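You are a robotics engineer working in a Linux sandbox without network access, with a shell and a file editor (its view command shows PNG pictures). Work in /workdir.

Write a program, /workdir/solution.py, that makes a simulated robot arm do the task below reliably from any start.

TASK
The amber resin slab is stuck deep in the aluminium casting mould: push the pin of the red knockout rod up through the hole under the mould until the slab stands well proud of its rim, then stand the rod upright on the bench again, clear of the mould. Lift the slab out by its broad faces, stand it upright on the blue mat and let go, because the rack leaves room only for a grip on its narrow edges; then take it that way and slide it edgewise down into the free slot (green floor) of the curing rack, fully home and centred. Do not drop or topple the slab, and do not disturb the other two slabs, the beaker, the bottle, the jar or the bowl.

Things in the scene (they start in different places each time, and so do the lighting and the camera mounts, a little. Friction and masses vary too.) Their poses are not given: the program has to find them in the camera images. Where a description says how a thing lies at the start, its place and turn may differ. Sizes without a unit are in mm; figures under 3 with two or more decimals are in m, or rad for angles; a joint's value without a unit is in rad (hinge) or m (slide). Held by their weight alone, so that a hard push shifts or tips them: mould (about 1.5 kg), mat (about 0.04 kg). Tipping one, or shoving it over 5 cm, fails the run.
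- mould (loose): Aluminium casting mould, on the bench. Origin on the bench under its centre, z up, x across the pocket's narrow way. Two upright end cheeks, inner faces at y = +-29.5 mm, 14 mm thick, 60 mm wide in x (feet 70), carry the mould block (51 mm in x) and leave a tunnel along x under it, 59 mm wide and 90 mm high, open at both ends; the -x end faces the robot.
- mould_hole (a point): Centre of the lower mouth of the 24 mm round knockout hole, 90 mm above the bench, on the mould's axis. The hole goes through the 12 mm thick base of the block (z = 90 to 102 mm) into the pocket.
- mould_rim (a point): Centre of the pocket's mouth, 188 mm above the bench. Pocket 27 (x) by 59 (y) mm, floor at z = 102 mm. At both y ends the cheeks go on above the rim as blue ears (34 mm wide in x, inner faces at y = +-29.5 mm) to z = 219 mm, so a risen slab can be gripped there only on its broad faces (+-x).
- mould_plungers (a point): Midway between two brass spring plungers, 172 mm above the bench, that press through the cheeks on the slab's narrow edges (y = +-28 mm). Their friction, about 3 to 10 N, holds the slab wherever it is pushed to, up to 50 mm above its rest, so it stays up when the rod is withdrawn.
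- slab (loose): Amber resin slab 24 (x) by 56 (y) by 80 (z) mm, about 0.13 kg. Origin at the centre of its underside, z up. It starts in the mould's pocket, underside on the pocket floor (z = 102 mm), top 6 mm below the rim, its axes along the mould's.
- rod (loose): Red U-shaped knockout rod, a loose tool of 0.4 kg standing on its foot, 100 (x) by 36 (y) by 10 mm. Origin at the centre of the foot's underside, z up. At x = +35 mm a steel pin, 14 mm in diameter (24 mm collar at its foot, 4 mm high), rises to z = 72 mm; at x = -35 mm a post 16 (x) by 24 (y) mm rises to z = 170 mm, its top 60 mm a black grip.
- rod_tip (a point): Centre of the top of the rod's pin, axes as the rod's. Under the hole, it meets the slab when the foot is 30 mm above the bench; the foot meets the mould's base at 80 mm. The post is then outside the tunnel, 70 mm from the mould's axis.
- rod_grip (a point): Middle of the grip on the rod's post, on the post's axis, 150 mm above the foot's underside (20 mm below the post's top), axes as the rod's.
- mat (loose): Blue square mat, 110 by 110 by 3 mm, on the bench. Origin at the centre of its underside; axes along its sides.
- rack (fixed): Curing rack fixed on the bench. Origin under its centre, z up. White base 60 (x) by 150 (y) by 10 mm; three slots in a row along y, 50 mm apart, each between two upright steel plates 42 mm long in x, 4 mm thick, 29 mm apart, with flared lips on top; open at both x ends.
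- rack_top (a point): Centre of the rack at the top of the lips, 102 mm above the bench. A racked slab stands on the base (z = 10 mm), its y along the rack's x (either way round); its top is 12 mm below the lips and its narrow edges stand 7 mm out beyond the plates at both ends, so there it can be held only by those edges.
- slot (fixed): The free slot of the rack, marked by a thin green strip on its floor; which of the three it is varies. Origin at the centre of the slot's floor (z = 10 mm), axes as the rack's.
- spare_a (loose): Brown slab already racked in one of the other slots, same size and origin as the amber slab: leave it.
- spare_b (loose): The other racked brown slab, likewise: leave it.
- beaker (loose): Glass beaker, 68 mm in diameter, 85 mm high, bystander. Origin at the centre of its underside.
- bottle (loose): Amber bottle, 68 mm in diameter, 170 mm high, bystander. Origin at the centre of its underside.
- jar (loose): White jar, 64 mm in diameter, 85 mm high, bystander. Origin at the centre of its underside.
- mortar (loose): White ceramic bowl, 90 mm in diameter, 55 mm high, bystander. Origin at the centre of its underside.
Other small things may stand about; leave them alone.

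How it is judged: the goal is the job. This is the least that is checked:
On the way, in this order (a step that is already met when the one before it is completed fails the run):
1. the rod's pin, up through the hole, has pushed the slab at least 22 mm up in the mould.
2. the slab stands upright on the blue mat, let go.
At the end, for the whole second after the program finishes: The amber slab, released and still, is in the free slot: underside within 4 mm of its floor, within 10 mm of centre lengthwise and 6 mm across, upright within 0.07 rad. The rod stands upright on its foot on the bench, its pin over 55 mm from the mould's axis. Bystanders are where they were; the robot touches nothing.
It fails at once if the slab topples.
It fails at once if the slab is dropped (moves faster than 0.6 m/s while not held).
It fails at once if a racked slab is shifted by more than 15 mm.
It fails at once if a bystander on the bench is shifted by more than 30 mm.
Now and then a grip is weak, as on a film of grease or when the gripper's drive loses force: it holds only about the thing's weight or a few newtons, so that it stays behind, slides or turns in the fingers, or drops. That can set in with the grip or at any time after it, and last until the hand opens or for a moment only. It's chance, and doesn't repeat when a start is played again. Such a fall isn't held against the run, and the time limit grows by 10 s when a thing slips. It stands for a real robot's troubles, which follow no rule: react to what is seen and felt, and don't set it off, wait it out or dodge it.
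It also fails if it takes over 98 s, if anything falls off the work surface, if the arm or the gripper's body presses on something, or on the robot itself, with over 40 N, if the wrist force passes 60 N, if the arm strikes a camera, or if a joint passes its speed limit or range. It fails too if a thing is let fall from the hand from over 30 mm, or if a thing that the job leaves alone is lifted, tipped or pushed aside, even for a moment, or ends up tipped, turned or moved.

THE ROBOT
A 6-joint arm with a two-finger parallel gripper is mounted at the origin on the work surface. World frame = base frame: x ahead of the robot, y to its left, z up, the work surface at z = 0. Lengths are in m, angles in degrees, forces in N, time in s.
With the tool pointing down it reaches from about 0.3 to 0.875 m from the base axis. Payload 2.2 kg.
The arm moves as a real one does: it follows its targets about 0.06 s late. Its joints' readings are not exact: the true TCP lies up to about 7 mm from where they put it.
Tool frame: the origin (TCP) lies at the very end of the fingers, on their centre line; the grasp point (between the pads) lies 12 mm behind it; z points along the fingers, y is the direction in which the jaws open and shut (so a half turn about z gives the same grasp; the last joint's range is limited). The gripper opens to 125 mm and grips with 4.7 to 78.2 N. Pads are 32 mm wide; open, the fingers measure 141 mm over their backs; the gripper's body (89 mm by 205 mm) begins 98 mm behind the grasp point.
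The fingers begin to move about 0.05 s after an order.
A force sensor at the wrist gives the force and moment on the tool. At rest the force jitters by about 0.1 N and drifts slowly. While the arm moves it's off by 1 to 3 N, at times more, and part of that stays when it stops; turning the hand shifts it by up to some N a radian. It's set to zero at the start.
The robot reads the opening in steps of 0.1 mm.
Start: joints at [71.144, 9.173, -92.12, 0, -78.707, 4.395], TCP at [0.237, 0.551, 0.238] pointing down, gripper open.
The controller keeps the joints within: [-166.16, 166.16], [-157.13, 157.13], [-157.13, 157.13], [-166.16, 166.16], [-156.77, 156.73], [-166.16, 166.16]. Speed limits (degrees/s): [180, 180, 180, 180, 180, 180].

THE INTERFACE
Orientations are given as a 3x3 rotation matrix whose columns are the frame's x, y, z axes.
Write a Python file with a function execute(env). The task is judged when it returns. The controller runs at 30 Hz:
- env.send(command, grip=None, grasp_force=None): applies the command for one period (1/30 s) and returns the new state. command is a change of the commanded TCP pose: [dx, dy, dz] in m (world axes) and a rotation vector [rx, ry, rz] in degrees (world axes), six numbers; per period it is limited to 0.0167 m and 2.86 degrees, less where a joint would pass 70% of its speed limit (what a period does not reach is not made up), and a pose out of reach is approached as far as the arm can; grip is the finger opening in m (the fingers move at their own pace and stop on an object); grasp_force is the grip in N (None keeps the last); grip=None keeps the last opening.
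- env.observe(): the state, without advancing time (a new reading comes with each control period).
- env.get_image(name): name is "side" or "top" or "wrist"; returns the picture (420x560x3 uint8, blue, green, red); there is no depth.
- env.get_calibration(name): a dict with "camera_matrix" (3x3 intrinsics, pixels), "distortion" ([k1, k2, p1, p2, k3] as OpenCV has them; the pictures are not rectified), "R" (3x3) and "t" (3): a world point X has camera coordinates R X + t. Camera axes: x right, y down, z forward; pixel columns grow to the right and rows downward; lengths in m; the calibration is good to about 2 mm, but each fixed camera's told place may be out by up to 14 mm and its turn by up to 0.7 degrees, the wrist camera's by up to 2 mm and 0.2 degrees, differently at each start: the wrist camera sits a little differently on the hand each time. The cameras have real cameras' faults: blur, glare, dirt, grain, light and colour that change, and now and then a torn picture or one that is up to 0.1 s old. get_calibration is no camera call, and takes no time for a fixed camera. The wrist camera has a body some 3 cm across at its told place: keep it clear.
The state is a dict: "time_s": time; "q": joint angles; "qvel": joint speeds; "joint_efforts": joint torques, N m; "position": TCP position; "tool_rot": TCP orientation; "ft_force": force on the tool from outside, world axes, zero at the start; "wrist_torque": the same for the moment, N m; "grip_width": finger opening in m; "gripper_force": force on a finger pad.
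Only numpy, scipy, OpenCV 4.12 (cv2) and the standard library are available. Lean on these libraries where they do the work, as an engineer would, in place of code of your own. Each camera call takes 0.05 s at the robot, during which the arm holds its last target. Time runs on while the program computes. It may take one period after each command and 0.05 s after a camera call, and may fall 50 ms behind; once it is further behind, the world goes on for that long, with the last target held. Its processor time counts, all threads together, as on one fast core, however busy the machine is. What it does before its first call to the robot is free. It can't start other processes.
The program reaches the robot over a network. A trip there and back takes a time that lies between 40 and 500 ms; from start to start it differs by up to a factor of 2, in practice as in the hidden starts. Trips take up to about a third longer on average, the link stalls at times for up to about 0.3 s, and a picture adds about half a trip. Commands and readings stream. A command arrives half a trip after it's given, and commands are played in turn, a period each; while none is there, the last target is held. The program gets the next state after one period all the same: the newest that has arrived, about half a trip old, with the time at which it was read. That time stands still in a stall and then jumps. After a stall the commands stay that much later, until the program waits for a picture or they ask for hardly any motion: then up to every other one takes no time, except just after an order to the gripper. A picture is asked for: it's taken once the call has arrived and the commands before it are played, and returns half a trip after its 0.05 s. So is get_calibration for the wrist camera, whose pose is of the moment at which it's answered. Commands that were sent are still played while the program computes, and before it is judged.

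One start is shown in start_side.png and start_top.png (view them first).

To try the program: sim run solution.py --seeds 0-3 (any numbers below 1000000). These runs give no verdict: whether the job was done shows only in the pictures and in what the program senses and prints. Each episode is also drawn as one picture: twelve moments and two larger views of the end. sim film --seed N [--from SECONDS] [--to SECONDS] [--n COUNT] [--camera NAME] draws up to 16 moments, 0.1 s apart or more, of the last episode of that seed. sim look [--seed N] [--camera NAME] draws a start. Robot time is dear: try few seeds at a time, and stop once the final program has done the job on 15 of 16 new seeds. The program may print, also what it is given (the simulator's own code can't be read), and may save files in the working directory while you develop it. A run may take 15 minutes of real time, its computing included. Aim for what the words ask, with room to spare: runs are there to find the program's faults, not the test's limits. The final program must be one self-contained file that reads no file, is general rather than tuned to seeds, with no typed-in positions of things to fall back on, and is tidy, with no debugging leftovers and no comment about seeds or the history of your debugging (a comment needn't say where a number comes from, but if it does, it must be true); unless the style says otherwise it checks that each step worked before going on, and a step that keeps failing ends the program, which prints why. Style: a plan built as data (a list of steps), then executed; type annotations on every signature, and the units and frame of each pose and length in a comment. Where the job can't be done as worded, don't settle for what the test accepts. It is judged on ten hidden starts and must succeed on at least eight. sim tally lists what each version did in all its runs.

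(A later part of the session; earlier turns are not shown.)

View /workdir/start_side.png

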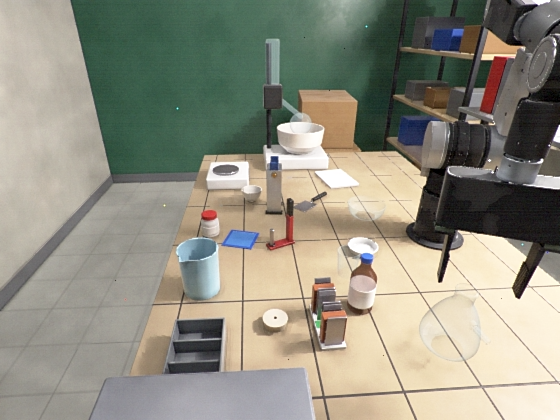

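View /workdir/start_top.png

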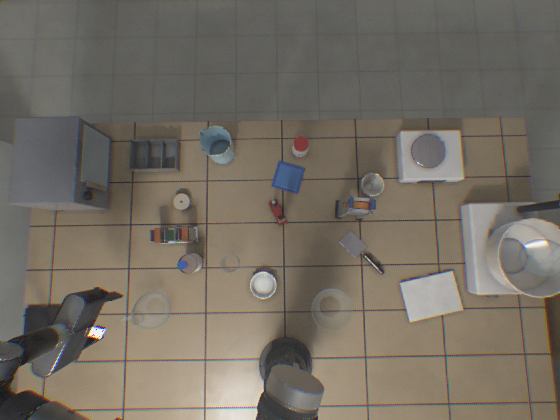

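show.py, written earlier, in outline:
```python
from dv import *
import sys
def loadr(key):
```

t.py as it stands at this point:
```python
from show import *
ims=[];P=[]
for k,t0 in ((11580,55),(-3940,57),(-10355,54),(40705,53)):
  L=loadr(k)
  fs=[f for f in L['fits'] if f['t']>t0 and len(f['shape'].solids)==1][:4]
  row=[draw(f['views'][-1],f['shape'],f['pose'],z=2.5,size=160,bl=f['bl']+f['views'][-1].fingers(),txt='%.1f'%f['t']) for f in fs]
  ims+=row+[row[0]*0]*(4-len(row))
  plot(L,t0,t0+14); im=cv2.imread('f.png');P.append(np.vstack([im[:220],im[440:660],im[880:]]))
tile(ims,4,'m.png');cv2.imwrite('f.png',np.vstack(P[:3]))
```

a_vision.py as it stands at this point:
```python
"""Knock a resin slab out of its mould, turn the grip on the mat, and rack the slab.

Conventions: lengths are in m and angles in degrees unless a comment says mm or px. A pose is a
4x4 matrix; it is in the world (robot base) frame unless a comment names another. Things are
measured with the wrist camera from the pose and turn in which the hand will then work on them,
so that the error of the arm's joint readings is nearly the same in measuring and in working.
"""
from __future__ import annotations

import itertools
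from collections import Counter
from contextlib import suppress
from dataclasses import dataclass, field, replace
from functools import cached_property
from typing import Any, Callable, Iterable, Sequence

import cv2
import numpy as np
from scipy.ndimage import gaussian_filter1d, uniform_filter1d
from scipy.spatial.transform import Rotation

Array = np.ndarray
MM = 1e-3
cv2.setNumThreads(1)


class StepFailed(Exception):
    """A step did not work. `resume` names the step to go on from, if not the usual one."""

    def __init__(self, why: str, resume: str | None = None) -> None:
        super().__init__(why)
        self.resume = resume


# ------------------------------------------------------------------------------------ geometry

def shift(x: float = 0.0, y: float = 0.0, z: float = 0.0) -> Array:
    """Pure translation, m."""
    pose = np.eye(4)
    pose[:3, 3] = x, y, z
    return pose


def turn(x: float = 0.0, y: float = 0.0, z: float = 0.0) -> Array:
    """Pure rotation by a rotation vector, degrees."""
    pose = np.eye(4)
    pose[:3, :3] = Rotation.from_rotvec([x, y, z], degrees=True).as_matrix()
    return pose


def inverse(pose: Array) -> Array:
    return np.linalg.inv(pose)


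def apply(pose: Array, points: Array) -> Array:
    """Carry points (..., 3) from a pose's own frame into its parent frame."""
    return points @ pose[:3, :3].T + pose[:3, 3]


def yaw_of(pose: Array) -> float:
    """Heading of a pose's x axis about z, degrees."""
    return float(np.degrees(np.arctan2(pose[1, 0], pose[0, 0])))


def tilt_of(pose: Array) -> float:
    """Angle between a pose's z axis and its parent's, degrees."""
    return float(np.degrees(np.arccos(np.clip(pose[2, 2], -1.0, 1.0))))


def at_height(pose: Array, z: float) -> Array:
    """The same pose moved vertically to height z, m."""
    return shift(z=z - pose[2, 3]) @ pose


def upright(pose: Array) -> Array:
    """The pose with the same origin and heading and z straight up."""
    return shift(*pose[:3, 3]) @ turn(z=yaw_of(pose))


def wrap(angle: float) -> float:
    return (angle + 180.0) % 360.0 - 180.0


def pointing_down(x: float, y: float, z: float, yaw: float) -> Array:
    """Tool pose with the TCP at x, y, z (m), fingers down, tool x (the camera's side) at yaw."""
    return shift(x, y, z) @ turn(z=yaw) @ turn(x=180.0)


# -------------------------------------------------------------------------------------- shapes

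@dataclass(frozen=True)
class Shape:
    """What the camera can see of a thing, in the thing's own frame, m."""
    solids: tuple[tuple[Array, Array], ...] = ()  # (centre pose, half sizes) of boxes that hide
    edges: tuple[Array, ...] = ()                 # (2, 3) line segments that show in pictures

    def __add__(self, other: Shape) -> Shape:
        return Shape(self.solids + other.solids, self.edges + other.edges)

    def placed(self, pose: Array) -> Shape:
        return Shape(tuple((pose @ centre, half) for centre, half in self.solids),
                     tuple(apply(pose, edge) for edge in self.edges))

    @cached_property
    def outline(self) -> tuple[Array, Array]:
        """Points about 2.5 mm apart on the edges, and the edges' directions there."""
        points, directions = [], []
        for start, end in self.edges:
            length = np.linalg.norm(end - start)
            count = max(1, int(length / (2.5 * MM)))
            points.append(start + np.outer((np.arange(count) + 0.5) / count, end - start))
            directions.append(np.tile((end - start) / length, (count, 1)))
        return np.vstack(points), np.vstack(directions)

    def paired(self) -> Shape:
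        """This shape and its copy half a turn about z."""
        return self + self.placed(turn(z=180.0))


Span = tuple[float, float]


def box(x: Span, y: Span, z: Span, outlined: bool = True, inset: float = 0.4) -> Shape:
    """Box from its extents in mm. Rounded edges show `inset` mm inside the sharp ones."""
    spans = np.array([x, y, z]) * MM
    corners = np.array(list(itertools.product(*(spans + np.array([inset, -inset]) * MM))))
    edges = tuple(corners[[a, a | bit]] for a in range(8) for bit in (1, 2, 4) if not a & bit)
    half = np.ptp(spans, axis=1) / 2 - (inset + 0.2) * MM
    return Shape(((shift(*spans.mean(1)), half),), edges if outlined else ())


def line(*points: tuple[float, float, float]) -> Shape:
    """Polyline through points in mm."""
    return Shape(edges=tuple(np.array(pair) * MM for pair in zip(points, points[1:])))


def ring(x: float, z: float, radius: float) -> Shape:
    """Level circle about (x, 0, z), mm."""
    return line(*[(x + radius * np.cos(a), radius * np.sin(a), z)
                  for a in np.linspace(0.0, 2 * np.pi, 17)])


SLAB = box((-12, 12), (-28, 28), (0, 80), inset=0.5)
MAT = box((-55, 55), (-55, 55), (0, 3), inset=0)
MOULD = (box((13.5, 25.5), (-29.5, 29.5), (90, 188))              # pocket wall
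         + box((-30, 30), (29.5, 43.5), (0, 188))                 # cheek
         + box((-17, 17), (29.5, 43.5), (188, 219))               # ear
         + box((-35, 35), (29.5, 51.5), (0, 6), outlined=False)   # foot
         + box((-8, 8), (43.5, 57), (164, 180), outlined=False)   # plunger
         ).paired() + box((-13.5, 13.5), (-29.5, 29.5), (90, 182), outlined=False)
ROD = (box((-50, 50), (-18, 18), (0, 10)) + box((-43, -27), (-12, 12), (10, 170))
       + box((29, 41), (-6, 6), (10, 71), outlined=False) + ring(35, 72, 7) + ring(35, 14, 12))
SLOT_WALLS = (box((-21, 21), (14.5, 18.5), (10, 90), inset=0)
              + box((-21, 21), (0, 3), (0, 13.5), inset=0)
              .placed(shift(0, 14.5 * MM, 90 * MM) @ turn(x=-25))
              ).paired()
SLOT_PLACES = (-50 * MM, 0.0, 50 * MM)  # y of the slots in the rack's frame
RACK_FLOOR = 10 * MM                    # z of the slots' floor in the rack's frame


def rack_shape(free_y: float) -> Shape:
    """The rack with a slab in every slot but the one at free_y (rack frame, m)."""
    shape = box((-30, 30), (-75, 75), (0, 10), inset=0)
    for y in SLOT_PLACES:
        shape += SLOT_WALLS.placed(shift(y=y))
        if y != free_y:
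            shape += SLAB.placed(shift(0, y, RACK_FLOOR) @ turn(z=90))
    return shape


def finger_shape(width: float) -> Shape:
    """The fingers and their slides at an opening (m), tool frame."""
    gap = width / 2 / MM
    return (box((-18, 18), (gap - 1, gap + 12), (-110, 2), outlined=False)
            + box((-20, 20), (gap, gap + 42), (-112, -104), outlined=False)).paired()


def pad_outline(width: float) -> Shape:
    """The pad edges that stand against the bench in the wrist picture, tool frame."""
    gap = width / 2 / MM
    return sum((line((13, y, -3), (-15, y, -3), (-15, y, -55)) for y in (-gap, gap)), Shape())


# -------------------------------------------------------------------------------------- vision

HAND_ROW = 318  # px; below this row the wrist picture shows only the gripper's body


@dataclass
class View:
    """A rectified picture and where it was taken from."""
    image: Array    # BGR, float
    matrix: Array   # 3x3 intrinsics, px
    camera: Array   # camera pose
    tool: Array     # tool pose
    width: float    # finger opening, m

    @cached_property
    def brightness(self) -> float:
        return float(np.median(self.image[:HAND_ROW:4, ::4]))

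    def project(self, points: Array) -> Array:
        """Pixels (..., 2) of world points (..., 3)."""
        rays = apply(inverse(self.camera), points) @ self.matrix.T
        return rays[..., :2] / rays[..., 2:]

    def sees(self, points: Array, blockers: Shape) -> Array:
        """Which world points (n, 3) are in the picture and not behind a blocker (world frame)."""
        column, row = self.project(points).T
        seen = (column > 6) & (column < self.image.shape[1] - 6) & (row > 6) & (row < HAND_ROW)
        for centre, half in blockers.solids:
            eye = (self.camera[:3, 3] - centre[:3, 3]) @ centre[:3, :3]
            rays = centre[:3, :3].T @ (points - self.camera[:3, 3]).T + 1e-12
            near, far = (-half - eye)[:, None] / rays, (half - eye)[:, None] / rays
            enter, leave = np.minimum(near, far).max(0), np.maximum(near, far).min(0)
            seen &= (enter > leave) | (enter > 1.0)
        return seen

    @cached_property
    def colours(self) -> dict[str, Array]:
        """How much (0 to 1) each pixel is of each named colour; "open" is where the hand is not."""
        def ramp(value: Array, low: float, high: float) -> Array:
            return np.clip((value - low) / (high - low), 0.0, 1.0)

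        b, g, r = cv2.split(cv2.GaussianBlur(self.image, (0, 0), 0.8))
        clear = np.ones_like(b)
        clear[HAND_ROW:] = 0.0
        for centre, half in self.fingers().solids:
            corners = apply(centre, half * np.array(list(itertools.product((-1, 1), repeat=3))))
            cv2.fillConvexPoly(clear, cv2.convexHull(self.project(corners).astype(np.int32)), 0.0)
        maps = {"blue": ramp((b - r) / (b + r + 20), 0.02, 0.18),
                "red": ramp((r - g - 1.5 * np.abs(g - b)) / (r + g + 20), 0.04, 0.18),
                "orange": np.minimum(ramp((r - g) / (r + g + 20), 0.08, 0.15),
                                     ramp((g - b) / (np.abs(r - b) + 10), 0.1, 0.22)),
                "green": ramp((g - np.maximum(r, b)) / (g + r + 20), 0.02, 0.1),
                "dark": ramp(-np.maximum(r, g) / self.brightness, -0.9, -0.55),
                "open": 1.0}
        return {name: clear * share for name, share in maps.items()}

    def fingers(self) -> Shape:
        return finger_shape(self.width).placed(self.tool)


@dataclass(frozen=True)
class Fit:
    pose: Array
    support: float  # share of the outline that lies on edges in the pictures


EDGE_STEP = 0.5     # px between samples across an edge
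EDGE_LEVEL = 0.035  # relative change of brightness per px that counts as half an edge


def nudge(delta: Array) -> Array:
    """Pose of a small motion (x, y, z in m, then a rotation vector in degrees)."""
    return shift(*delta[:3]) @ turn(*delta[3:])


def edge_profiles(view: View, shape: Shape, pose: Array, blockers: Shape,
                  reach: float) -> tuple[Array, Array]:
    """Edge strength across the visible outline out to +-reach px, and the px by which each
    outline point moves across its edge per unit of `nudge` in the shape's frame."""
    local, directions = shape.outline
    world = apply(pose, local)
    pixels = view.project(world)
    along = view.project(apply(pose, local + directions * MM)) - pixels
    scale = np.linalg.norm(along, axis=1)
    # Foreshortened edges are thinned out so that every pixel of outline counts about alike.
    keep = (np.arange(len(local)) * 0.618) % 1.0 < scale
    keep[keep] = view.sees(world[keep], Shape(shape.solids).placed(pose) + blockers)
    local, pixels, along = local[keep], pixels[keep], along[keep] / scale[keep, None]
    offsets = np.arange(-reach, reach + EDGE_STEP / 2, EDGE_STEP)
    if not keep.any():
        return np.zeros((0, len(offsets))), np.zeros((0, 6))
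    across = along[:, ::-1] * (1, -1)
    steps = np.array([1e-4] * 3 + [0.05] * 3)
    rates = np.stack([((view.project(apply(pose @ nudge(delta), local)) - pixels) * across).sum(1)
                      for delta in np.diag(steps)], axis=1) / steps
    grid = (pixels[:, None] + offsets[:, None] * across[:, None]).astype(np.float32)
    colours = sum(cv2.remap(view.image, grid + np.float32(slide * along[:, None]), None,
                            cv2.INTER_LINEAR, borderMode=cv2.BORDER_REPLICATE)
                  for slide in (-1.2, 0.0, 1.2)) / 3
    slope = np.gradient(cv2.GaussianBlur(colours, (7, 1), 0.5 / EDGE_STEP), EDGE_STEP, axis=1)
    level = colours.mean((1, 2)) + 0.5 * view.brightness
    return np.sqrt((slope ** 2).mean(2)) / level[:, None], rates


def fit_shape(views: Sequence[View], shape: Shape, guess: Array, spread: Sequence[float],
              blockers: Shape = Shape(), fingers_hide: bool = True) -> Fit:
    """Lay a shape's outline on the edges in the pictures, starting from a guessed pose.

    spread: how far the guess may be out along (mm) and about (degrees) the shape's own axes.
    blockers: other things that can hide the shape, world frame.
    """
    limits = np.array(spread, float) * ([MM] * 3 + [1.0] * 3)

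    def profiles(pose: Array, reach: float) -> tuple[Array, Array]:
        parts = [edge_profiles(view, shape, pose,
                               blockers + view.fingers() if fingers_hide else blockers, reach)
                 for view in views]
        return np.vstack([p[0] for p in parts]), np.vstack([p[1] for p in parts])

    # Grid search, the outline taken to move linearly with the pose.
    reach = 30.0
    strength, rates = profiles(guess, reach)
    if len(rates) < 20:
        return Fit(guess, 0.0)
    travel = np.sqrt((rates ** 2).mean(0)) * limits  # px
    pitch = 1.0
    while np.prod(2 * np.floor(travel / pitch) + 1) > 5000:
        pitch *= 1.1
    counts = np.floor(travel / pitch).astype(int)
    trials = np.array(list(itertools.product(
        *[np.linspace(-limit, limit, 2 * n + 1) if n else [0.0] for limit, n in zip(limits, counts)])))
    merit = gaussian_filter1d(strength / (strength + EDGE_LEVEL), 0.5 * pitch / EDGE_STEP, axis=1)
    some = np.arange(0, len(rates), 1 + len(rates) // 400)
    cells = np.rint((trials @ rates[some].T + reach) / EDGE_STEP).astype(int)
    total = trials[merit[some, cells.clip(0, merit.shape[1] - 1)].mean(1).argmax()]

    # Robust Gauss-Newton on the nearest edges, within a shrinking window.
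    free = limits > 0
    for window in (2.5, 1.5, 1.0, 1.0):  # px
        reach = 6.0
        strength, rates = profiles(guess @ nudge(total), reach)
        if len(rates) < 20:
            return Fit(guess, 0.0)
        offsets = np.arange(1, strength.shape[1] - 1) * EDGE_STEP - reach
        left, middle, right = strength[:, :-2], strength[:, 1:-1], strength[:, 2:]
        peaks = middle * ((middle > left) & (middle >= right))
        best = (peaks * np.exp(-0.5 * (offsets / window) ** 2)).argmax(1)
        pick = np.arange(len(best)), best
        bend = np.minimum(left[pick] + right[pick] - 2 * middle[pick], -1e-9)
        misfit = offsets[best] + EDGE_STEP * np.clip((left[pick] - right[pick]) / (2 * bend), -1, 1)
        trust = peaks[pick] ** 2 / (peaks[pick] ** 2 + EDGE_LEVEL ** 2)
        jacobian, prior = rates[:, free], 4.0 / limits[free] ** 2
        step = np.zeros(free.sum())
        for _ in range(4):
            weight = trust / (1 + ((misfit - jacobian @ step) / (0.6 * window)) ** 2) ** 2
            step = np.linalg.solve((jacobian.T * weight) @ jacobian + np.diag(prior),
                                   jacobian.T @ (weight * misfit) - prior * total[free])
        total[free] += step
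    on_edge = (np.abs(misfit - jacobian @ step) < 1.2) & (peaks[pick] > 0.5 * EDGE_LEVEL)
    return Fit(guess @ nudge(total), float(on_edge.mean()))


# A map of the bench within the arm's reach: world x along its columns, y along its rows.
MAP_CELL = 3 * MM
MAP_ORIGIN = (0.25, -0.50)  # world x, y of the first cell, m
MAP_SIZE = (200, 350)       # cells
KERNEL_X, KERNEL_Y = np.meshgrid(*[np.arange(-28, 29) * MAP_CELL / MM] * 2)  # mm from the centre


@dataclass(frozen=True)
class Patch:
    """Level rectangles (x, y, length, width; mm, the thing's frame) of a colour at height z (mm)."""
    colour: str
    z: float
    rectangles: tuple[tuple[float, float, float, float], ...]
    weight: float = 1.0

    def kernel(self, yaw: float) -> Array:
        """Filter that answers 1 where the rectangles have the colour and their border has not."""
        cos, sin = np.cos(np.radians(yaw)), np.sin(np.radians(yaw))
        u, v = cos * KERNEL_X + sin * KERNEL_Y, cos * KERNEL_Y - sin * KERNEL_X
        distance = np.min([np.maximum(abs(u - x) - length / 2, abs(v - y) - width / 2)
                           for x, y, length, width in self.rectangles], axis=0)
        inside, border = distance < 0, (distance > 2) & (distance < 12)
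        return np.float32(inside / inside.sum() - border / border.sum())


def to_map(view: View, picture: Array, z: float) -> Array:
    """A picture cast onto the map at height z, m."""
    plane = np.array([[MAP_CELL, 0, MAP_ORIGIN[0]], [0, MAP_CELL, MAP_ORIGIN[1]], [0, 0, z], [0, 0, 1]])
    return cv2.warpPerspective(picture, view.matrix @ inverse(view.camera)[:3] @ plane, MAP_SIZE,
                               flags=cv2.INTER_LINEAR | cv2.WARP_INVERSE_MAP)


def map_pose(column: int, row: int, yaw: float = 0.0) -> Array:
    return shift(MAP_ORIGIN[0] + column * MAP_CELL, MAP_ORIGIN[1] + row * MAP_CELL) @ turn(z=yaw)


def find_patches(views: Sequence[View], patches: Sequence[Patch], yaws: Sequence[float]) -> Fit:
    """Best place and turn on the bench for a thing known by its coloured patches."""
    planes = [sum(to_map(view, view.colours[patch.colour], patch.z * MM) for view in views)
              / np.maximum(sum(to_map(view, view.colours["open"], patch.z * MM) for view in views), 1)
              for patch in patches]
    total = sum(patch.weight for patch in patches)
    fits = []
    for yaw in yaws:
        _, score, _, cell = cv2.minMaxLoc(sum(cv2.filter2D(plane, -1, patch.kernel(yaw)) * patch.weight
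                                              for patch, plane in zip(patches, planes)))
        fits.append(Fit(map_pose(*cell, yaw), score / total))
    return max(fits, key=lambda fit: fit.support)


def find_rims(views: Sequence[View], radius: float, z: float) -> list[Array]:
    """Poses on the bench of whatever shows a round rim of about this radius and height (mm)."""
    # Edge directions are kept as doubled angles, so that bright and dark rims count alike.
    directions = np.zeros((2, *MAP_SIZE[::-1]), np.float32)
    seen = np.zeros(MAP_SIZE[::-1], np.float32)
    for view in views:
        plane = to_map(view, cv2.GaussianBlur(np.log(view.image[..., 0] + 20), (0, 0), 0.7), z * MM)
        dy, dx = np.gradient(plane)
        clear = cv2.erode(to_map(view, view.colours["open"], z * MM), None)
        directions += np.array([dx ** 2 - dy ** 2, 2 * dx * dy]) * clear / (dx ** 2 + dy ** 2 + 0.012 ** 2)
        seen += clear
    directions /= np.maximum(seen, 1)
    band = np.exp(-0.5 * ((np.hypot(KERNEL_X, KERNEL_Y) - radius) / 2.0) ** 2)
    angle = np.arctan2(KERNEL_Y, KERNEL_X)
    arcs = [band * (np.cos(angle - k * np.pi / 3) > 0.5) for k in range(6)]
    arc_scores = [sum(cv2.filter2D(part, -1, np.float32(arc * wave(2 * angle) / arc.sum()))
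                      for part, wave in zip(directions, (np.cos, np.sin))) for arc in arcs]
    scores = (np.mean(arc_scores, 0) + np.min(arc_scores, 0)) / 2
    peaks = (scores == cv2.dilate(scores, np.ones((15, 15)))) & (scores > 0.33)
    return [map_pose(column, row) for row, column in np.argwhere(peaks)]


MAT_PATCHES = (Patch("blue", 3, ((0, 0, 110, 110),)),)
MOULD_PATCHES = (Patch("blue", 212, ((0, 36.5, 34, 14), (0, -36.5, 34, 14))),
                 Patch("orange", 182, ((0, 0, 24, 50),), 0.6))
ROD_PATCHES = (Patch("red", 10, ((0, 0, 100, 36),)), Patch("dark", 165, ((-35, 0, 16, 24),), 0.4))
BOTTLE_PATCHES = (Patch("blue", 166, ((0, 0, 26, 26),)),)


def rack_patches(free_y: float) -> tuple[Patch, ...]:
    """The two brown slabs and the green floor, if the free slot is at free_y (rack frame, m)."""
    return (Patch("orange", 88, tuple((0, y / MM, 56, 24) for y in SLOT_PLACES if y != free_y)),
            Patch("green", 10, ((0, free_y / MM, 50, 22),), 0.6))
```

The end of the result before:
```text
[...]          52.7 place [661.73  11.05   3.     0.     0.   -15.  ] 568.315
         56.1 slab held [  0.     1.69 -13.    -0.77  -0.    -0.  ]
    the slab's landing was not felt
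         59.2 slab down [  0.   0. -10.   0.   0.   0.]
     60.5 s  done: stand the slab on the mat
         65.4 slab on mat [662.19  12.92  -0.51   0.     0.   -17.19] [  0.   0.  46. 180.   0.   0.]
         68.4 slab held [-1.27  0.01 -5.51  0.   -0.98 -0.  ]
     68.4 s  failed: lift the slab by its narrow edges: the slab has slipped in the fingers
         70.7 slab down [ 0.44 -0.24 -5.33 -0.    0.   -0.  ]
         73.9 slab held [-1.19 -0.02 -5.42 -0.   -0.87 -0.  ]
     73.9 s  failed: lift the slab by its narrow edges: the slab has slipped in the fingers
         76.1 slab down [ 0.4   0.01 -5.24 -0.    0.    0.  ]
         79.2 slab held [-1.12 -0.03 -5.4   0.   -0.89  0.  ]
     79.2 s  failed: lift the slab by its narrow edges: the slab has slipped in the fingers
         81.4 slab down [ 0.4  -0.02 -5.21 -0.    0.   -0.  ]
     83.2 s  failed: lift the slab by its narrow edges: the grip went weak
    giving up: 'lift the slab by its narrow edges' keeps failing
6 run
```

```bash
cd /workdir; cat > t.py <<'E'
from show import *
ims=[]
for k,ts in ((-10744,(45.8,51.4,56.1,65.4,67.3,68.4)),(33111,(44.3,48.9,61.3)),(-23198,(41.3,46.6,58.9)),(8871,(65.4,)),(-17276,(45.0,50.3))):
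  L=loadr(k)
  for t in ts:
    T=min((f['t'] for f in L['fits']),key=lambda x:abs(x-t))
    f=max([f for f in L['fits'] if f['t']==T and len(f['shape'].solids)==1],key=lambda f:f['sup'])
    ims.append(draw(f['views'][-1],f['shape'],f['pose'],z=2.4,size=160,bl=f['bl']+f['views'][-1].fingers(),txt='%d %.1f %.2f'%(k,f['t'],f['sup'])))
tile(ims,5,'m.png');plot(loadr(-23198),56,68)
E
python3 t.py
```

View /workdir/m.png

View /workdir/f.png

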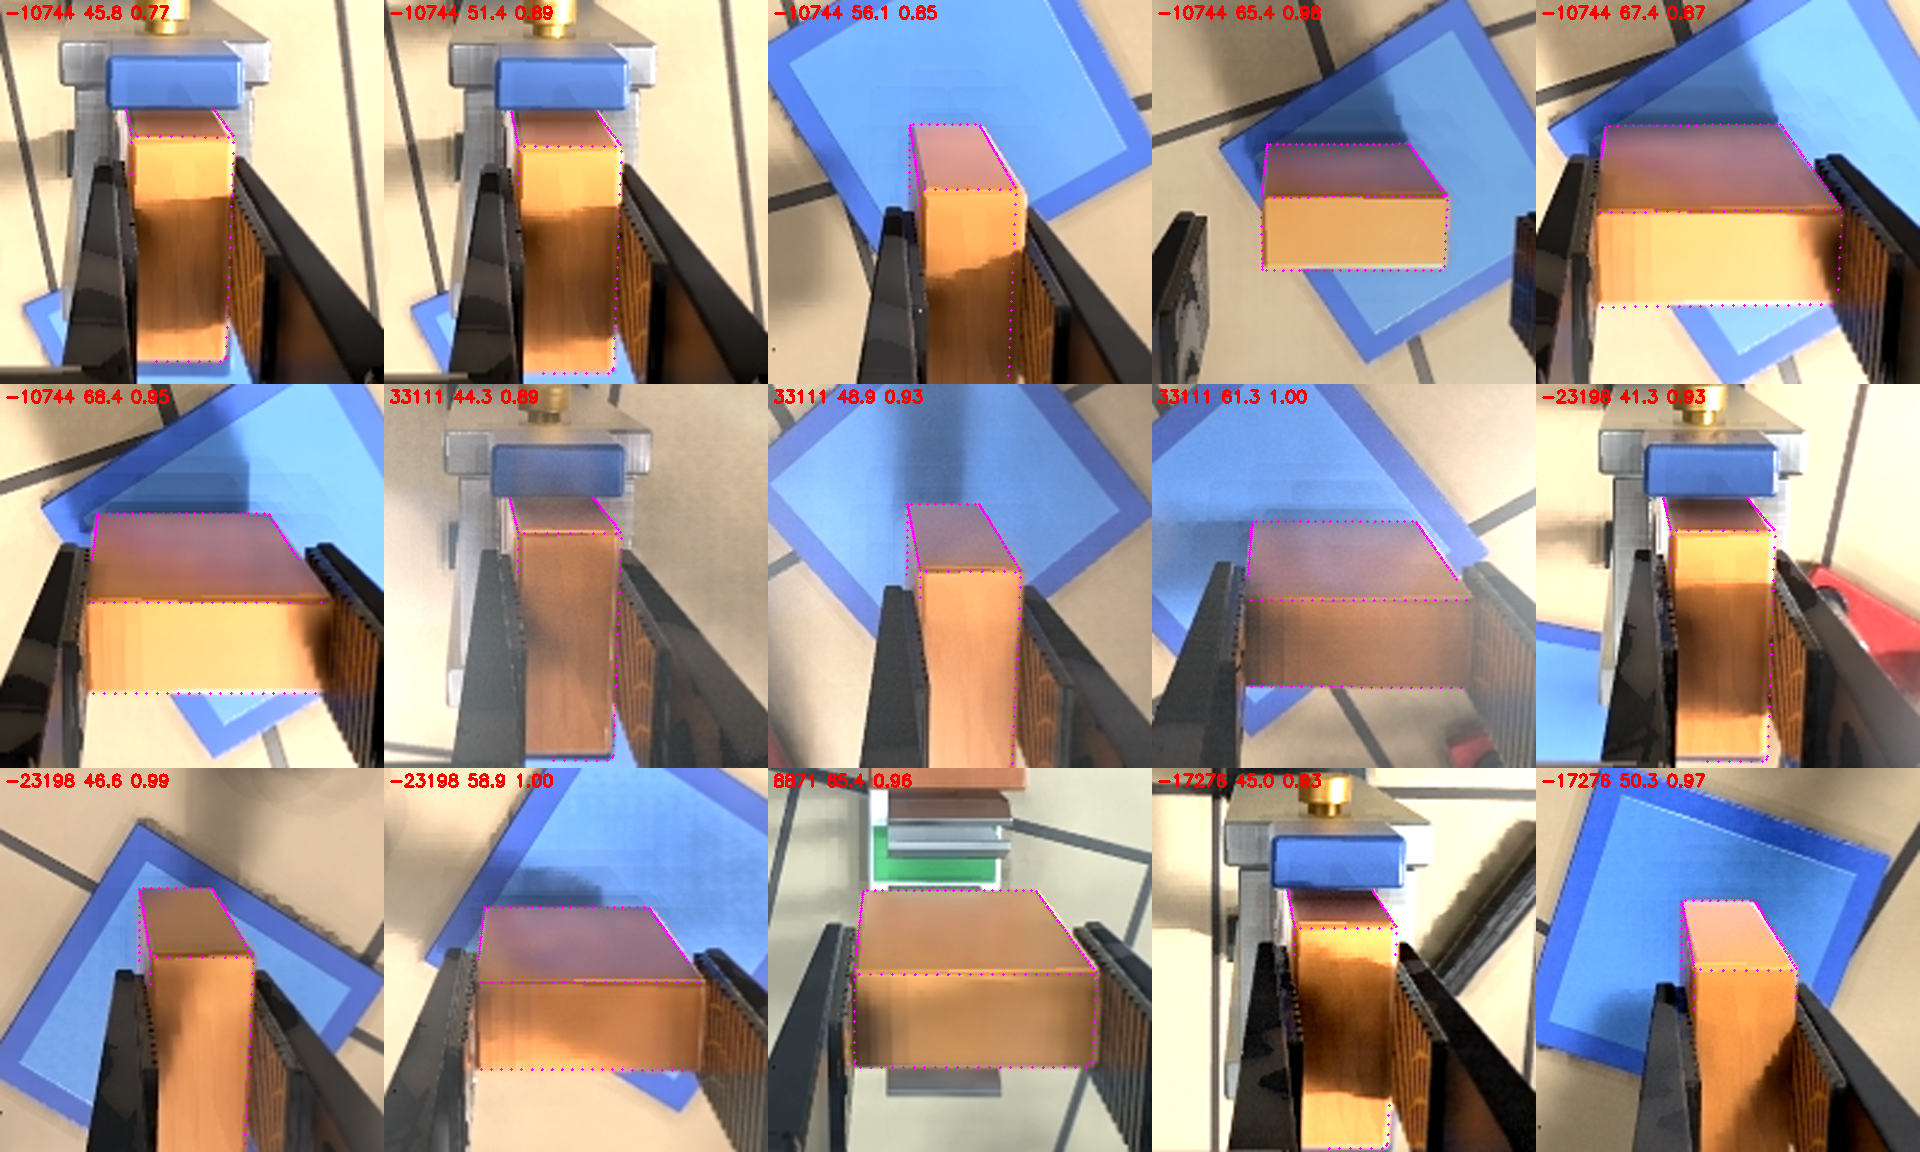

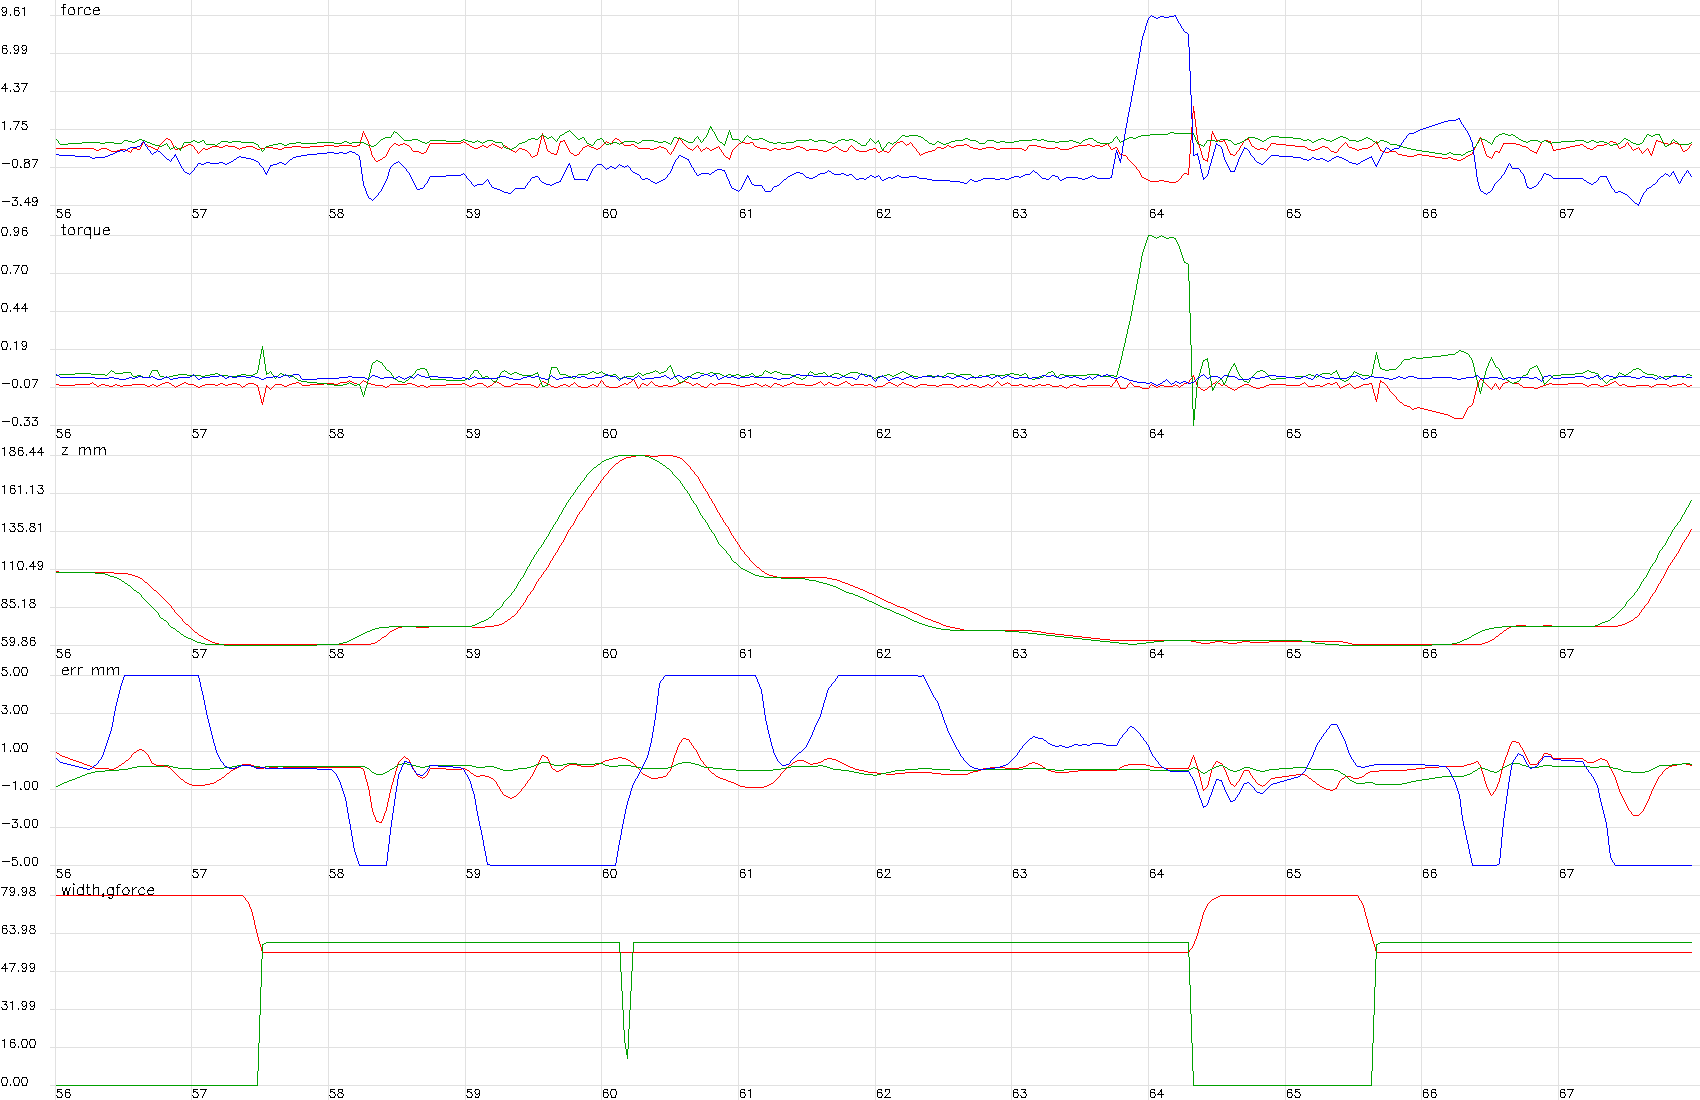

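```bash
cd /workdir; python3 - <<'E'
s=open('a_vision.py').read()
s=s.replace('''    support: float  # share of the outline that lies on edges in the pictures
''','''    support: float        # share of the outline that lies on edges in the pictures
    quality: float = 0.0  # how strong and close those edges are, for choosing between fits
''')
a=s.index('    on_edge = '); b=s.index('# A map of the bench')
s=s[:a]+'''    residual, found = misfit - jacobian @ step, peaks[pick]
    return Fit(guess @ nudge(total), float(np.mean((np.abs(residual) < 1.2) & (found > 0.5 * EDGE_LEVEL))),
               float(np.mean(found / (found + 2 * EDGE_LEVEL) * np.exp(-0.5 * residual ** 2))))


'''+s[b:]
open('a_vision.py','w').write(s)
E
cat > t.py <<'E'
from show import *
import glob,itertools
for k in (-10744,33111,-23198,8871,-17276,11052):
  L=loadr(k); print(k)
  for T,g in itertools.groupby(L['fits'],key=lambda f:f['t']):
    g=list(g)
    f=g[0]
    if f['spread']==(4,0.5,4,0,8,0):
        out=[]
        for sp in ((0.5,0.3,4,0,0.3,0),(0,0,4,0,0,0),(1,0.5,4,0,0,0)):
            fs=[fit_shape(f['views'],f['shape'],f['guess']@shift(z=d*MM),sp,f['bl']) for d in (0,7,14,21)]
            b=max(fs,key=lambda f:f.quality); out.append((round(vec(inverse(f['guess'])@b.pose)[2].item(),1),round(b.support,2)))
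        print('  held %.1f'%T,out)
    g=[f for f in g if f['spread']==(2.5,1,5,0,0,3)]
    if g:
        out=[]
        for sp in ((2.5,1,5,0,0,3),(2.5,0,5,0,0,2)):
            b=max((fit_shape(f['views'],f['shape'],f['guess'],sp,f['bl']) for f in g),key=lambda f:f.quality)
            out.append((round(vec(inverse(g[0]['guess'])@b.pose)[2].item()+6,1),round(b.support,2)))
        print('  rise %.1f'%T,out)
E
python3 t.py
```

```text
-10744
  rise 28.8 [(40.9, 0.75), (42.3, 0.68)]
  rise 43.2 [(41.9, 0.89), (41.5, 0.86)]
  held 45.8 [(6.6, 0.84), (6.7, 0.78), (5.4, 0.87)]
  rise 48.4 [(42.8, 0.97), (42.8, 0.96)]
  held 51.4 [(-0.5, 0.8), (-0.5, 0.74), (-0.6, 0.82)]
  held 56.1 [(-0.6, 0.87), (-0.5, 0.87), (-0.2, 0.87)]
  held 68.4 [(0.5, 0.86), (0.4, 0.86), (0.7, 0.86)]
  held 73.9 [(0.6, 0.94), (0.7, 0.94), (1.1, 0.94)]
  held 79.2 [(1.5, 0.96), (0.7, 0.93), (1.1, 0.93)]
33111
  rise 26.8 [(41.7, 0.9), (42.4, 0.82)]
  rise 41.3 [(41.3, 0.96), (41.2, 0.97)]
  held 44.3 [(2.3, 0.89), (3.7, 0.75), (3.0, 0.89)]
  held 48.9 [(3.8, 0.8), (2.4, 0.8), (1.3, 0.86)]
  held 61.3 [(-0.0, 0.95), (-0.1, 0.95), (-0.2, 0.95)]
  held 66.0 [(0.7, 0.97), (-0.2, 1.0), (1.6, 0.97)]
  held 72.1 [(-0.4, 0.96), (0.1, 0.95), (-1.0, 0.99)]
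-23198
  rise 25.7 [(44.2, 0.74), (41.8, 0.7)]
  rise 38.1 [(42.3, 0.97), (42.0, 0.96)]
  held 41.3 [(0.9, 0.82), (1.0, 0.82), (0.3, 0.93)]
  held 46.6 [(1.7, 0.65), (1.7, 0.62), (3.0, 0.76)]
  held 58.9 [(0.9, 0.99), (0.0, 0.99), (1.0, 0.99)]
  held 67.2 [(1.0, 1.0), (0.2, 1.0), (0.8, 1.0)]
  held 72.8 [(0.1, 0.96), (0.4, 0.99), (-0.6, 0.94)]
8871
  rise 26.8 [(43.1, 0.88), (44.2, 0.85)]
  rise 40.0 [(43.2, 0.95), (43.4, 0.95)]
  held 42.8 [(0.5, 0.89), (0.7, 0.88), (0.4, 0.89)]
  held 48.2 [(0.6, 0.88), (0.5, 0.89), (0.7, 0.92)]
  held 60.1 [(1.2, 0.94), (0.6, 0.93), (2.3, 0.93)]
  held 65.4 [(0.7, 0.94), (0.9, 0.91), (0.5, 0.91)]
-17276
  rise 27.9 [(41.1, 0.93), (42.5, 1.0)]
  rise 41.9 [(42.8, 1.0), (42.2, 0.97)]
  held 45.0 [(1.3, 0.77), (1.4, 0.77), (2.8, 0.88)]
  held 50.3 [(-0.3, 0.76), (-0.2, 0.73), (-1.0, 0.94)]
  held 62.6 [(-0.1, 1.0), (0.3, 1.0), (-0.0, 0.99)]
  held 67.9 [(0.2, 0.85), (0.6, 0.89), (0.1, 0.93)]
11052
  rise 29.8 [(36.0, 0.93), (39.1, 0.86)]
  rise 33.4 [(43.5, 0.92), (43.5, 0.92)]
  rise 37.0 [(43.6, 0.95), (43.1, 0.93)]
  rise 50.6 [(42.1, 0.95), (42.2, 0.95)]
  rise 56.2 [(32.2, 0.99), (32.3, 0.99)]
  held 59.5 [(12.6, 0.83), (12.6, 0.92), (10.8, 0.91)]
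  rise 61.9 [(31.2, 0.99), (31.5, 0.99)]
  rise 66.1 [(7.3, 0.89), (7.8, 0.85)]
  rise 82.7 [(42.7, 0.91), (42.6, 0.9)]
  rise 86.7 [(40.9, 0.85), (40.2, 0.88)]
  rise 90.3 [(44.3, 0.93), (43.6, 0.92)]
  rise 104.0 [(42.2, 0.99), (42.6, 0.97)]
  held 107.0 [(0.5, 0.86), (0.5, 0.82), (0.4, 0.88)]
  held 112.2 [(0.9, 0.84), (1.0, 0.84), (0.8, 0.88)]
```

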